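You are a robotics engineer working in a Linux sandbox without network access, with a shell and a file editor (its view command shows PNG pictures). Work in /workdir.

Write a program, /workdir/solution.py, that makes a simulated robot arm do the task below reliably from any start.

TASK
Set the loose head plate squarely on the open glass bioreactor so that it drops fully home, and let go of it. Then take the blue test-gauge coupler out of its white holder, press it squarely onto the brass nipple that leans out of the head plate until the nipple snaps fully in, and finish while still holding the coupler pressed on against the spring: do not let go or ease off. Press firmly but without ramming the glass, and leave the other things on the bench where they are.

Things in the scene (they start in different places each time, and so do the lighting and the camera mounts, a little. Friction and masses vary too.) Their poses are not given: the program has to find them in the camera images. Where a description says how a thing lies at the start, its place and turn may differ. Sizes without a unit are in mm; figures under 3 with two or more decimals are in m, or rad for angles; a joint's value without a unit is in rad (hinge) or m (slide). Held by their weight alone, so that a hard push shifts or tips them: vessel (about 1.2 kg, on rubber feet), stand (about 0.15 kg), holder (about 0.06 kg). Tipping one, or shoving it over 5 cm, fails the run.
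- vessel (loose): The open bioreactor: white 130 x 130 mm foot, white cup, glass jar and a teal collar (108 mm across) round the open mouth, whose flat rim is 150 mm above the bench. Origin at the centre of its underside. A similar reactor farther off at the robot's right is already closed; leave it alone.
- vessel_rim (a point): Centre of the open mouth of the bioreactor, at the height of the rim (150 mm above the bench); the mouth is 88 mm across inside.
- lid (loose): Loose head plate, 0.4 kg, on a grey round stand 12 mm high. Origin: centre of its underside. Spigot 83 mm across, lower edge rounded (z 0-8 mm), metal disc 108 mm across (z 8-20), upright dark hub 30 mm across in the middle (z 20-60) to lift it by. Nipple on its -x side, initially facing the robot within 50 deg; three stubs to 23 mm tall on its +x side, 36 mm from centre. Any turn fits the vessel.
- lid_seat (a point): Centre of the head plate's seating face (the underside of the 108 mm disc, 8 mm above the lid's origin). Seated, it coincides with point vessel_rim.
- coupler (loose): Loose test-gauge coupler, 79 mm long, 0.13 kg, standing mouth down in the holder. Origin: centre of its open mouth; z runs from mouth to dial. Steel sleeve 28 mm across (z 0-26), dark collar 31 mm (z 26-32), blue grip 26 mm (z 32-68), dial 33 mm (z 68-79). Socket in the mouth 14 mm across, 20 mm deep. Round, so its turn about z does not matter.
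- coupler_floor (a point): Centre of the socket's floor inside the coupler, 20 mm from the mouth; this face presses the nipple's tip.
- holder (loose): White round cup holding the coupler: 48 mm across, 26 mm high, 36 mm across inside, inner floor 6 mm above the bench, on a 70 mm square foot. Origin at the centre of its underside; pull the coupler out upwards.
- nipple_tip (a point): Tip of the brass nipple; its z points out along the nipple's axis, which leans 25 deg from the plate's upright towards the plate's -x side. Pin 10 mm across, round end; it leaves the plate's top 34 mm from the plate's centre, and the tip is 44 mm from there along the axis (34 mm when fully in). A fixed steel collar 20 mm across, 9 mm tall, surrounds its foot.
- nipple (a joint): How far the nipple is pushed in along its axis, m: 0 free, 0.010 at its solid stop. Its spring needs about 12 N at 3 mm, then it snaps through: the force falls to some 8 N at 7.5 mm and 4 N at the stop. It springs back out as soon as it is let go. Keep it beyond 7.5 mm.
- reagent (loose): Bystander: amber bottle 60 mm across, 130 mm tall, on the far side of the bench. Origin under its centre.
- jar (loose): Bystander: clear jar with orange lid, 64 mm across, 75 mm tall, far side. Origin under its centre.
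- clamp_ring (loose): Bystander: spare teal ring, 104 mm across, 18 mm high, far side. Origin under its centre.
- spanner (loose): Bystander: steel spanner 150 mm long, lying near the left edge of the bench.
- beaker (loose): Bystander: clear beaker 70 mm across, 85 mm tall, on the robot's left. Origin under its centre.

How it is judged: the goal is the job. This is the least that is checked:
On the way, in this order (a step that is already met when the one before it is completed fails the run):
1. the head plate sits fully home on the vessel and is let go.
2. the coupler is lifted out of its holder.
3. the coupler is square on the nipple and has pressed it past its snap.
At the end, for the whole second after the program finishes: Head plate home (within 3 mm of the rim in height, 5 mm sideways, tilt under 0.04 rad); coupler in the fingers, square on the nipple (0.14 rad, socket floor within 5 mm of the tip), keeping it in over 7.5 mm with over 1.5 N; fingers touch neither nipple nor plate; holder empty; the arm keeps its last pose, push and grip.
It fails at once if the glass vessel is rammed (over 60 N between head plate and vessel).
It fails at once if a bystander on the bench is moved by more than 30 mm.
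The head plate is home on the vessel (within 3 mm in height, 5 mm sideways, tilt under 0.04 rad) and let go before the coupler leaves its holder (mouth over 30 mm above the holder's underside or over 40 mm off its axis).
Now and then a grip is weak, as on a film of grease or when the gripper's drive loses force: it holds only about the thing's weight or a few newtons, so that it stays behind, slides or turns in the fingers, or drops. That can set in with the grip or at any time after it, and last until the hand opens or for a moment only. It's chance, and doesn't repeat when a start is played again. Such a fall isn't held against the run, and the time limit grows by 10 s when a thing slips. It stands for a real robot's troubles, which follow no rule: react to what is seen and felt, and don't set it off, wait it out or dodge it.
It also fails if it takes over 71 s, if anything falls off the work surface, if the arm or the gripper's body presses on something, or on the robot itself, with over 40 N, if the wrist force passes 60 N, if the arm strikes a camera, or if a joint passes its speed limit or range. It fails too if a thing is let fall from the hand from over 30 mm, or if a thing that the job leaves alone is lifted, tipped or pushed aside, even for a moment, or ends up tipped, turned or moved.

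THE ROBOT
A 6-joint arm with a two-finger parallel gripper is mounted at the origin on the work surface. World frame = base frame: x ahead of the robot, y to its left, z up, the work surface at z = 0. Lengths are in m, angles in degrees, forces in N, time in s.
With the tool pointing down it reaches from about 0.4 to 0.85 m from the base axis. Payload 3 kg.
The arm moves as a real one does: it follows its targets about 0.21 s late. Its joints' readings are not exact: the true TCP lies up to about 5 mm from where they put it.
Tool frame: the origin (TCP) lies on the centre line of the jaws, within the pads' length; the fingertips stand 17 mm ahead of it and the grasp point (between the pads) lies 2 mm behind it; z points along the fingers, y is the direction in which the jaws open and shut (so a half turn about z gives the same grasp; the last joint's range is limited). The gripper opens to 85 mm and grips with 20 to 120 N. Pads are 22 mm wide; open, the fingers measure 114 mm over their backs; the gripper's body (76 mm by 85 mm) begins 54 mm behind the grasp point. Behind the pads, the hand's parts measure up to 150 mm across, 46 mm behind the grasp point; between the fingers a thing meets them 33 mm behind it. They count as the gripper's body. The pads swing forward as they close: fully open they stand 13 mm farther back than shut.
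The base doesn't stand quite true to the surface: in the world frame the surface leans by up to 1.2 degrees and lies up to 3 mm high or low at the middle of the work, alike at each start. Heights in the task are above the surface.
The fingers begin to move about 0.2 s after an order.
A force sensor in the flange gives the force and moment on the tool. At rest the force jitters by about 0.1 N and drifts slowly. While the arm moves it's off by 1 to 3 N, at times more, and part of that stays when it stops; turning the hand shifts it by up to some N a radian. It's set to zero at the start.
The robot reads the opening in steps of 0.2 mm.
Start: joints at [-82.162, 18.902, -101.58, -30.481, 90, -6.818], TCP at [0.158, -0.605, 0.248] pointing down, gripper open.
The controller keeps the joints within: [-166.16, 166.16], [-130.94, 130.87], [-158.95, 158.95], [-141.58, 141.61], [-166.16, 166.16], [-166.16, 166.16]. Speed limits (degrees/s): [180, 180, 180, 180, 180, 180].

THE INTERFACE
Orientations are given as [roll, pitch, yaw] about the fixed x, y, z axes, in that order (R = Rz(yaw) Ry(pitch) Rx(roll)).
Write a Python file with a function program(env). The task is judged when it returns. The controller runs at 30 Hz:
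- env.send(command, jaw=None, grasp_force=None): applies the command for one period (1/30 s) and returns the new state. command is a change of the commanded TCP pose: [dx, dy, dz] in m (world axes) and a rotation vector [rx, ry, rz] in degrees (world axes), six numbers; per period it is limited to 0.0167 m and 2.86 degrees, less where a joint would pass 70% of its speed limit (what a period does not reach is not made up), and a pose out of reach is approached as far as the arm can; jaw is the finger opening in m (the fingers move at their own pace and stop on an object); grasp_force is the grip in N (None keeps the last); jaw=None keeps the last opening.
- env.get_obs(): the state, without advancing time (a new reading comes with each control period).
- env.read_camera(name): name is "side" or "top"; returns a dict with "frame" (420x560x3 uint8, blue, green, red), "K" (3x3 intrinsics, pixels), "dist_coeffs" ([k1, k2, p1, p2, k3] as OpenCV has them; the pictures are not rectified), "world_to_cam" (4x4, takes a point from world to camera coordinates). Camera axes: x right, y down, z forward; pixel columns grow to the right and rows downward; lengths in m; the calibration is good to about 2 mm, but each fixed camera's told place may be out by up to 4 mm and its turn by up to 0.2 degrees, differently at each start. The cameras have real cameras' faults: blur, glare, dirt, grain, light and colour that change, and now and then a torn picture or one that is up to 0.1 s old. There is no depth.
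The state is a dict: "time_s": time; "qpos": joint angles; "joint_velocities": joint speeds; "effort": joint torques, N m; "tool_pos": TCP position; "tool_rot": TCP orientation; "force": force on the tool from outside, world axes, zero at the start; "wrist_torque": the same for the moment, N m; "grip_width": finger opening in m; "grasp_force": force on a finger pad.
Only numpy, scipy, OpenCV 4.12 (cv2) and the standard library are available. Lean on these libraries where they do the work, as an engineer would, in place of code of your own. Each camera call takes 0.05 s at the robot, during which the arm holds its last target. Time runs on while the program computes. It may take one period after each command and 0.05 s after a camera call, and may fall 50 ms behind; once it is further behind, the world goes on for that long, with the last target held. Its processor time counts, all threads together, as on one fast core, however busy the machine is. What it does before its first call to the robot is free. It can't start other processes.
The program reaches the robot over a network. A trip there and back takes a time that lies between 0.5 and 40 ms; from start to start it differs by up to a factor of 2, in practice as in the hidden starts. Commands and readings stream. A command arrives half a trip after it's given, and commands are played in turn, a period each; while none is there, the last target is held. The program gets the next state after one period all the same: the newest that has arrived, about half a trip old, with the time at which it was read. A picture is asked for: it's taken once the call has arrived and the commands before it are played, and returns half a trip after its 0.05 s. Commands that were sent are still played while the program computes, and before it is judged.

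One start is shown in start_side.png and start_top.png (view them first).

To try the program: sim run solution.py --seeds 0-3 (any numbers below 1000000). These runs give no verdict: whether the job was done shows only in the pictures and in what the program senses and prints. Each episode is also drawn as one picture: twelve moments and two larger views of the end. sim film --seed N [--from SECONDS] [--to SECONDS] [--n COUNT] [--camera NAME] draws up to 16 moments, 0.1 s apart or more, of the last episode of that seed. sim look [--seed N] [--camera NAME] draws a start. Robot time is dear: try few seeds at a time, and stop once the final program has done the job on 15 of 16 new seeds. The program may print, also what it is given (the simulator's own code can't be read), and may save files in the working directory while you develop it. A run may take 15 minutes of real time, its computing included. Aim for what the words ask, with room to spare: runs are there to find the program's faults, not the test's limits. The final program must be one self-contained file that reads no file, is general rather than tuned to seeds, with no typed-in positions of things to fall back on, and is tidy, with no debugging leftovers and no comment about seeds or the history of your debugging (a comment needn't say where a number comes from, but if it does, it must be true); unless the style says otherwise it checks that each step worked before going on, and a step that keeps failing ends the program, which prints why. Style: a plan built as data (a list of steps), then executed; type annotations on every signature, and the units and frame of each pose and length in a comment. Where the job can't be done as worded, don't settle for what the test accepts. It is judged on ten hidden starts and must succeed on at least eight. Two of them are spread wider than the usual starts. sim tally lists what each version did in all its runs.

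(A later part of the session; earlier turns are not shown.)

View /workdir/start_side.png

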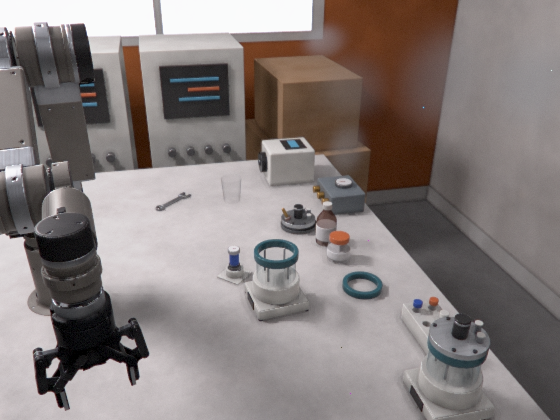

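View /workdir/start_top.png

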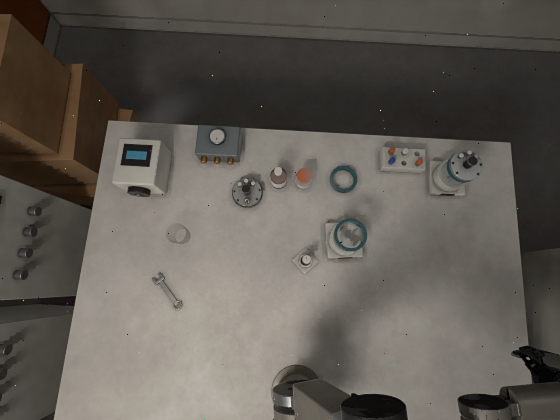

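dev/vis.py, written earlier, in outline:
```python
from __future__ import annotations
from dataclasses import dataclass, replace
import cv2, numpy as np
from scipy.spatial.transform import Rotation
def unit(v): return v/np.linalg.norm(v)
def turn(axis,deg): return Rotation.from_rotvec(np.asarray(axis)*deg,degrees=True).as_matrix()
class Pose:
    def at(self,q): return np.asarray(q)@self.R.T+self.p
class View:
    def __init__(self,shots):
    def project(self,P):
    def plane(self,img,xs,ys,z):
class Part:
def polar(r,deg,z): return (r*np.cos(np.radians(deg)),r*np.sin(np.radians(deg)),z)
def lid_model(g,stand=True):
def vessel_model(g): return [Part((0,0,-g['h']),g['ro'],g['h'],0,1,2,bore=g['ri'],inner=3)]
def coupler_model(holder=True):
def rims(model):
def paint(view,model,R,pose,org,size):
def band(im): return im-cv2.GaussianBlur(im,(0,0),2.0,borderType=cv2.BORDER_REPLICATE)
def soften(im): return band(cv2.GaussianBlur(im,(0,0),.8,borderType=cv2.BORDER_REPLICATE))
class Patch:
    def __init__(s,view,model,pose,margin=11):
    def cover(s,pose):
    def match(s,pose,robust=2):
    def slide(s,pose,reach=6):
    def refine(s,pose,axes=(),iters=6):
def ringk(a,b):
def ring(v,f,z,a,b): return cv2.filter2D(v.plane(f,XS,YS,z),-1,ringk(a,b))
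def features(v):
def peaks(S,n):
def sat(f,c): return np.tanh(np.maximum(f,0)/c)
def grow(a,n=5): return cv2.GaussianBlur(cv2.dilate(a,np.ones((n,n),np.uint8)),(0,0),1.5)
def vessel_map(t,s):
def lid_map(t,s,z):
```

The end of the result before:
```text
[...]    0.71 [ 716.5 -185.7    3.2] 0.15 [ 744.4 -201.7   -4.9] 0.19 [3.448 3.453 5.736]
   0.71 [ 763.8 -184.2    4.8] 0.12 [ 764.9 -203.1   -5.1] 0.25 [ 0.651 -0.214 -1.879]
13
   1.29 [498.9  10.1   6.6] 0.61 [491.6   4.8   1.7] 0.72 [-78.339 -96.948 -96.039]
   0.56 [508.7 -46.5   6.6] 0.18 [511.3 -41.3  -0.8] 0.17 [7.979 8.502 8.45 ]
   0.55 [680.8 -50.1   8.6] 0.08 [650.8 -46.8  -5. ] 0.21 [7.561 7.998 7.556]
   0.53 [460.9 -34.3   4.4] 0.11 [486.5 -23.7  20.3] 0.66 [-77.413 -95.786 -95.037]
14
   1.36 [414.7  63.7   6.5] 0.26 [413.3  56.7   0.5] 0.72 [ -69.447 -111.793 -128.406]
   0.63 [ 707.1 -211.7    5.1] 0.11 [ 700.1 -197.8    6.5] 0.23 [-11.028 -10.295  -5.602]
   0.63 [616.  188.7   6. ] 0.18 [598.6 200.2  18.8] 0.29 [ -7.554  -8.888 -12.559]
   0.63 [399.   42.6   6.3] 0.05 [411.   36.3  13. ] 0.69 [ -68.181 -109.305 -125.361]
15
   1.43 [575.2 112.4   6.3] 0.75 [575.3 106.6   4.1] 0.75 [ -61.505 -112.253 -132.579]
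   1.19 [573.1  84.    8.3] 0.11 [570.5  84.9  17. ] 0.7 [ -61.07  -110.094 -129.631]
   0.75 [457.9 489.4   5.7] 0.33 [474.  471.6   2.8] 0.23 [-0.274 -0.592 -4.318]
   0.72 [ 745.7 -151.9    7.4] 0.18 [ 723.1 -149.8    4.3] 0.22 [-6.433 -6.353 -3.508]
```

```bash
cd /workdir; cat > dev/rec.py <<'E'
import pickle,time
class Rec:
    def __init__(s,env): s.env=env; s.log=[]; s.shots=[]; s.marks=[]
    def send(s,c,jaw=None,grasp_force=None):
        o=s.env.send(c,jaw=jaw,grasp_force=grasp_force); s.log.append((list(c),jaw,o)); return o
    def get_obs(s): return s.env.get_obs()
    def read_camera(s,n):
        r=s.env.read_camera(n); s.shots.append((n,s.env.get_obs(),r)); return r
    def save(s):
        key=int(abs([r for n,o,r in s.shots if n=='top'][0]['world_to_cam'][0,3])*1e6)
        pickle.dump((s.log,s.shots),open(f'/workdir/data/run_{key}.pkl','wb')); print('KEY',key)
E
cat dev/vis.py dev/rec.py > dev/e1.py; cat >> dev/e1.py <<'E'
np.set_printoptions(precision=4,suppress=True)
def down(yaw): return turn(Z,yaw)@turn(X,180)
class Arm:
    def __init__(s,env): s.env=env; s.o=env.get_obs(); s.cmd=s.pose()
    def pose(s): return Pose(np.array(s.o['tool_pos']),Rotation.from_euler('xyz',s.o['tool_rot'],degrees=True).as_matrix())
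    def go(s,p,**k):
        s.o=s.env.send([*(p.p-s.cmd.p),*Rotation.from_matrix(p.R@s.cmd.R.T).as_rotvec(degrees=True)],**k); s.cmd=p
    def wait(s,t,**k):
        for _ in range(int(t*30)): s.go(s.cmd,**k)
    def move(s,p,R=None,v=.25,w=60):
        a=s.cmd; R=a.R if R is None else R; rv=Rotation.from_matrix(R@a.R.T).as_rotvec(degrees=True)
        n=int(30*max(1.57*np.linalg.norm(p-a.p)/v,1.57*np.linalg.norm(rv)/w,.4))
        for i in range(1,n+1):
            f=.5-.5*np.cos(np.pi*i/n); s.go(Pose(a.p+f*(p-a.p),turn(rv,f)@a.R))
    def rep(s,t):
        s.wait(.5);F=[]
        for _ in range(8): s.wait(.04); F.append(np.r_[s.o['force'],s.o['wrist_torque']])
        print(t,s.o['time_s'],'err',(s.pose().p-s.cmd.p)*1000,'F',np.mean(F,0),'w',s.o['grip_width'],s.o['grasp_force'],s.o['qpos'].round(0))
    def guard(s,d,dist,v=.01,f=6):
        f0=np.array(s.o['force'])
        for i in range(int(dist/v*30)):
            s.go(Pose(s.cmd.p+d*v/30,s.cmd.R))
            if -(s.o['force']-f0)@d>f: print('contact',i*v/30,s.pose().p); break
def program(env):
    env=Rec(env)
    try: run(env)
    finally: env.save()
def run(env):
    a=Arm(env)
    def look(): 
        V=[View([env.read_camera(c) for _ in range(3)]) for c in ('top','side')]
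        for v in V: v.f=features(v)
        return V
    t,sd=look()
    x,y,_=peaks(lid_map(t,sd,.012),1)[0]; p=Pose(np.array([x,y,.012]),np.eye(3)); M=lid_model(G)
    P=Patch(t,M,p); p=P.refine(p,(),3)[0]
    yaws=np.arange(-90,91,10); sc=[P.match(Pose(p.p,turn(Z,a_)),1)[0] for a_ in yaws]
    lid=P.refine(Pose(p.p,turn(Z,yaws[np.argmax(sc)])),(Z,))[0]; yaw=np.degrees(np.arctan2(lid.R[1,0],lid.R[0,0]))
    x,y,_=peaks(vessel_map(t,sd),1)[0]; p=Pose(np.array([x,y,.15]),np.eye(3)); ves=Patch(t,vessel_model(GV),p).refine(p)[0]
    S=coupler_map(t,sd); S[XS>.77]=0; x,y,_=peaks(S,1)[0]; p=Pose(np.array([x,y,.006]),np.eye(3)); cp=Patch(t,coupler_model(),p).refine(p)[0]
    print(lid.p,yaw,ves.p,cp.p)
    a.rep('start')
    a.move(np.array([*lid.p[:2],.25]),down(yaw)); a.rep('over')
    a.wait(.04,jaw=.06)
    a.move(lid.p+Z*.06); a.rep('low'); a.guard(-Z,.035); a.rep('touch'); 
    a.move(a.pose().p+Z*.012); a.rep('up'); zg=a.cmd.p[2]-.012
    a.wait(.8,jaw=0,grasp_force=80); a.rep('grip'); look()
    a.move(np.array([*lid.p[:2],.24])); a.rep('lift')
    a.move(np.array([*ves.p[:2],.24]),down(0)); a.rep('carry')
    a.move(np.array([*ves.p[:2],.15+zg+.012])); a.rep('hover'); look()
    a.guard(-Z,.035); a.rep('seat'); look(); seat=a.pose().p
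    a.wait(.8,jaw=.06); a.rep('open')
    a.move(np.array([*ves.p[:2],.29])); a.move(np.array([*cp.p[:2],.29]),down(0)); a.rep('overc'); look()
    a.move(cp.p+Z*.055); a.rep('lowc'); look()
    a.wait(.8,jaw=0,grasp_force=80); a.rep('grip'); look()
    a.move(np.array([*cp.p[:2],.32])); a.rep('lift')
    n=np.array(NA); tip=seat-Z*zg+np.array([-.034,0,.02])+.044*n
    R=turn(Y,-25)@down(0)
    a.move(np.array([*(tip+n*.075)[:2],.32]),R); a.move(tip+n*.075); a.rep('hover'); look()
    a.guard(-n,.055,f=5); a.rep('touch'); look()
    a.guard(-n,.012,v=.005,f=15); a.rep('press'); look()
E
sim run dev/e1.py --seeds 2; ls pics
```

```text
seed 2: ran (49.26 s, 0.23 s of it while the program computed)
  peaks (forces smoothed over 0.04 s; joint_speed as a share of its limit): {'wrist_N': 31.97, 'joint_speed': 0.36}
  printed:
    [ 0.6266 -0.2556  0.0123] -32.62696777552915 [0.628  0.1897 0.15  ] [0.5057 0.0069 0.0061]
    start 1.3333 err [0.0034 0.0061 0.0029] F [-0.0277 -0.0021 -0.      0.0011  0.0002 -0.0005] w 0.085337 0.0 [ -82.   19. -102.  -30.   90.   -7.]
    over 5.7667 err [-0.0945 -0.2377  0.5643] F [-0.4977  1.1447  0.2999 -0.0084 -0.0065 -0.0159] w 0.085337 0.0 [-29.  26. -91. -27.  90.   4.]
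    low 7.6667 err [-0.0112 -0.2272  0.6711] F [-0.0487  1.578   0.4591 -0.018  -0.0001 -0.0164] w 0.059953 0.0 [-29.  44. -99. -53.  90.   4.]
    contact 0.03133333333333334 [ 0.6255 -0.2555  0.0426]
    touch 11.6 err [ 0.1884 -0.57    1.8271] F [-5.5396  4.3556 19.8114  1.1429  0.7342  0.1656] w 0.059953 9.78315006941557 [-29.  48. -99. -58.  90.   4.]
    up 12.7667 err [-0.1844  0.0587  0.3429] F [ 0.2056  1.0275 -0.5572 -0.0019 -0.0101 -0.0089] w 0.059953 0.0 [-29.  47. -99. -56.  90.   4.]
    grip 14.3333 err [ 0.106  -0.038   0.9069] F [-0.8929  1.0524  1.2347  0.1144  0.0885  0.0099] w 0.028222999999999998 78.77731561660767 [-29.  47. -99. -56.  90.   4.]
    lift 16.65 err [-0.1993 -0.332   0.4531] F [ 0.4849  1.4342 -4.7954  0.     -0.0234 -0.0067] w 0.028222999999999998 79.09950256347656 [-29.  27. -91. -28.  90.   4.]
    carry 20.1833 err [-0.1288 -0.0835  0.5706] F [-0.4123  2.0861 -4.4706 -0.0056 -0.0245 -0.0094] w 0.028222999999999998 79.13072347640991 [ 10.  24. -96. -30.  90.  10.]
    hover 21.35 err [-0.0471 -0.303   0.6658] F [-0.4854  2.9097 -3.938  -0.0177 -0.0243 -0.0136] w 0.028222999999999998 79.09844398498535 [ 10.  27. -99. -36.  90.  10.]
    contact 0.018333333333333333 [0.6283 0.1894 0.1891]
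    seat 24.4083 err [ 1.2003 -0.0738  3.1596] F [-10.7484   0.7344  19.8224  -0.5073   1.8449  -0.0169] w 0.028222999999999998 81.62138342857361 [  10.   29. -100.  -39.   90.   10.]
    open 26.4 err [-0.0157 -0.2921  0.6374] F [-0.4186  2.4158  0.1088 -0.0164 -0.01   -0.0096] w 0.059953 0.0 [  10.   29. -100.  -39.   90.   10.]
    overc 29.1667 err [-0.0972 -0.1122  0.5411] F [-0.0594  2.7909  0.1802 -0.0215 -0.0043 -0.0047] w 0.059953 0.0 [  -8.   -2. -118.  -26.   90.   -8.]
    lowc 31.7917 err [-0.0546 -0.1595  0.6735] F [-0.3704  2.6612  0.285  -0.0234 -0.01   -0.0095] w 0.059953 0.0 [  -8.   33. -134.  -77.   90.   -8.]
    grip 33.775 err [ 0.05   -0.1753  0.7323] F [-0.3858  2.5335 -0.3187 -0.0639 -0.0114 -0.0112] w 0.032397999999999996 12.44250476360321 [  -8.   33. -134.  -77.   90.   -8.]
    lift 36.5667 err [-0.2081 -0.395   0.33  ] F [-0.8968  2.4995 -1.8081 -0.0119 -0.0192 -0.0185] w 0.030560999999999998 78.99816513061523 [  -8.   -5. -114.  -20.   90.   -8.]
    hover 38.9 err [ 0.033  -0.2844  0.917 ] F [-0.914   2.8055 -0.5538 -0.0245  0.4071 -0.0201] w 0.030560999999999998 79.02559518814087 [  14.   15. -129.  -79.   84.   13.]
    contact 0.03933333333333333 [0.5608 0.1894 0.2414]
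    touch 44.0583 err [ 0.23   -0.1207  1.5002] F [-7.2946  2.1774  8.5883 -0.128   0.8783 -0.068 ] w 0.030560999999999998 79.77887034416199 [  13.   23. -128.  -86.   84.   12.]
    contact 0.010833333333333334 [0.5666 0.1897 0.2324]
    press 47.45 err [1.0763 0.2288 4.0252] F [-17.236    1.0392  28.1186  -0.2689   0.9921  -0.1355] w 0.030560999999999998 81.33929014205933 [  13.   25. -128.  -88.   84.   12.]
    KEY 46737
seed 2 drawn, picture: /workdir/pics/film_17_2.png
1 run
film_17_2.png
```

View /workdir/pics/film_17_2.png

```bash
cd /workdir; cp data/run_46737.pkl data/e1.pkl; python3 -c "import matplotlib" ; cat > dev/shots.py <<'E'
import sys; sys.path.insert(0,'dev')
from vis import *
import pickle
log,shots=pickle.load(open(sys.argv[1],'rb'))
T={'top':[],'side':[]}
for i in range(6,len(shots),3):
    n,o,r=shots[i]; v=View([s[2] for s in shots[i:i+3]])
    u=v.project(np.array(o['tool_pos'])-.02*Z)
    T[n].append(cv2.resize(cv2.getRectSubPix(v.image,(100,100),tuple(np.round(u)+.5)),(480,480),interpolation=cv2.INTER_CUBIC))
rows=[]
for n in T:
    L=T[n]+[T[n][0]*0]*12
    rows+=[np.hstack(L[k:k+4]) for k in (0,4)]
    if n=='side': rows[-1]=np.hstack([L[5],L[6],L[7],L[8]])
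cv2.imwrite('/tmp/z.png',np.vstack(rows))
E
python3 dev/shots.py data/e1.pkl
```

View /tmp/z.png

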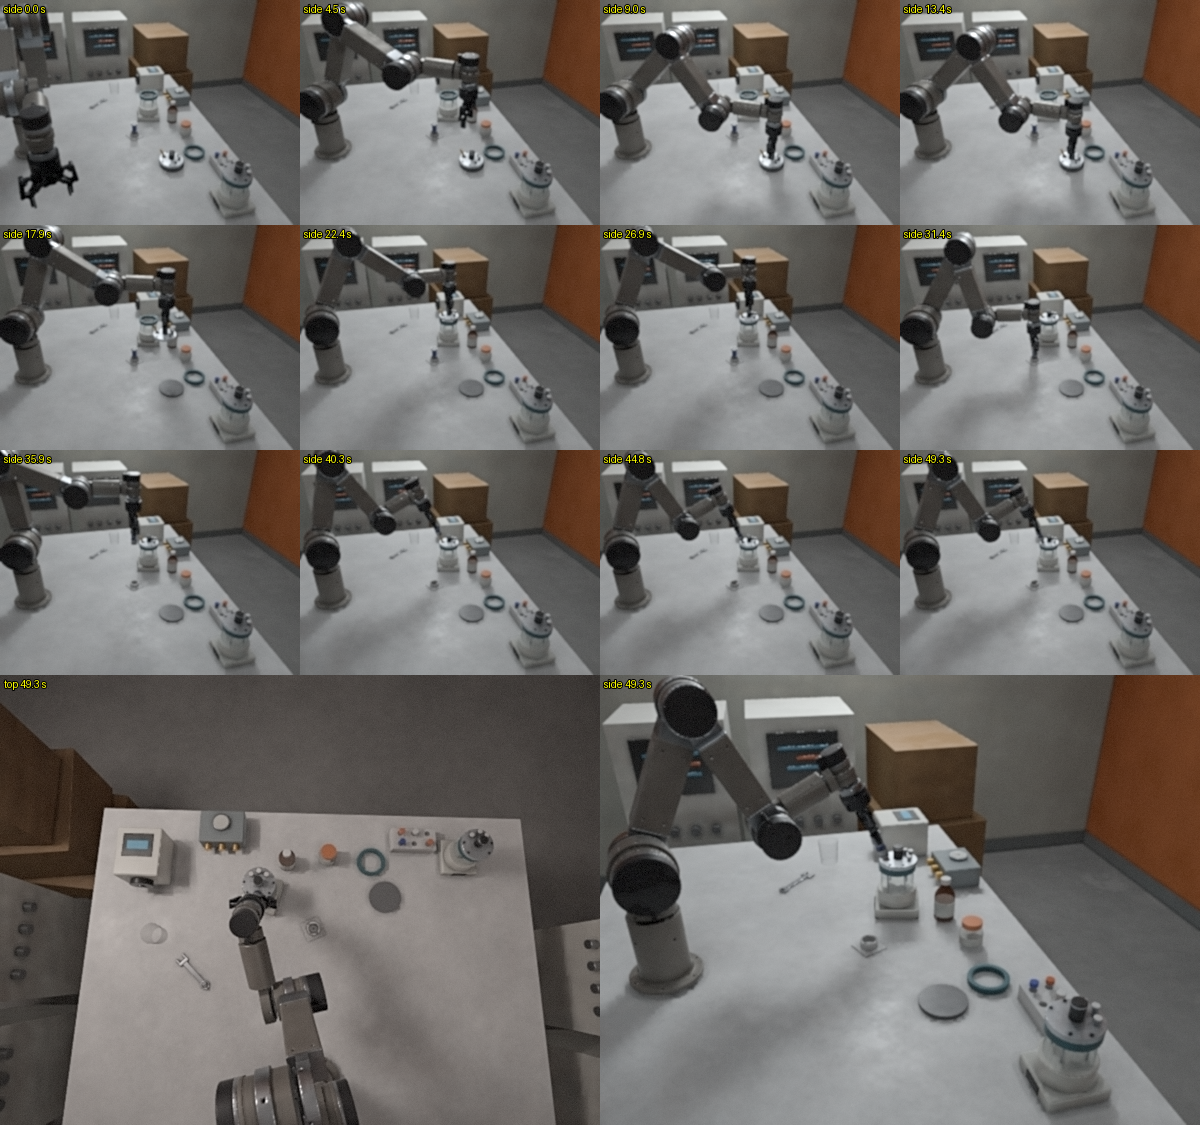

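```text
Traceback (most recent call last):
  File "<string>", line 1, in <module>
    import matplotlib
ModuleNotFoundError: No module named 'matplotlib'
[ WARN:0@0.719] global loadsave.cpp:1063 imwrite_ Unsupported depth image for selected encoder is fallbacked to CV_8U.
```

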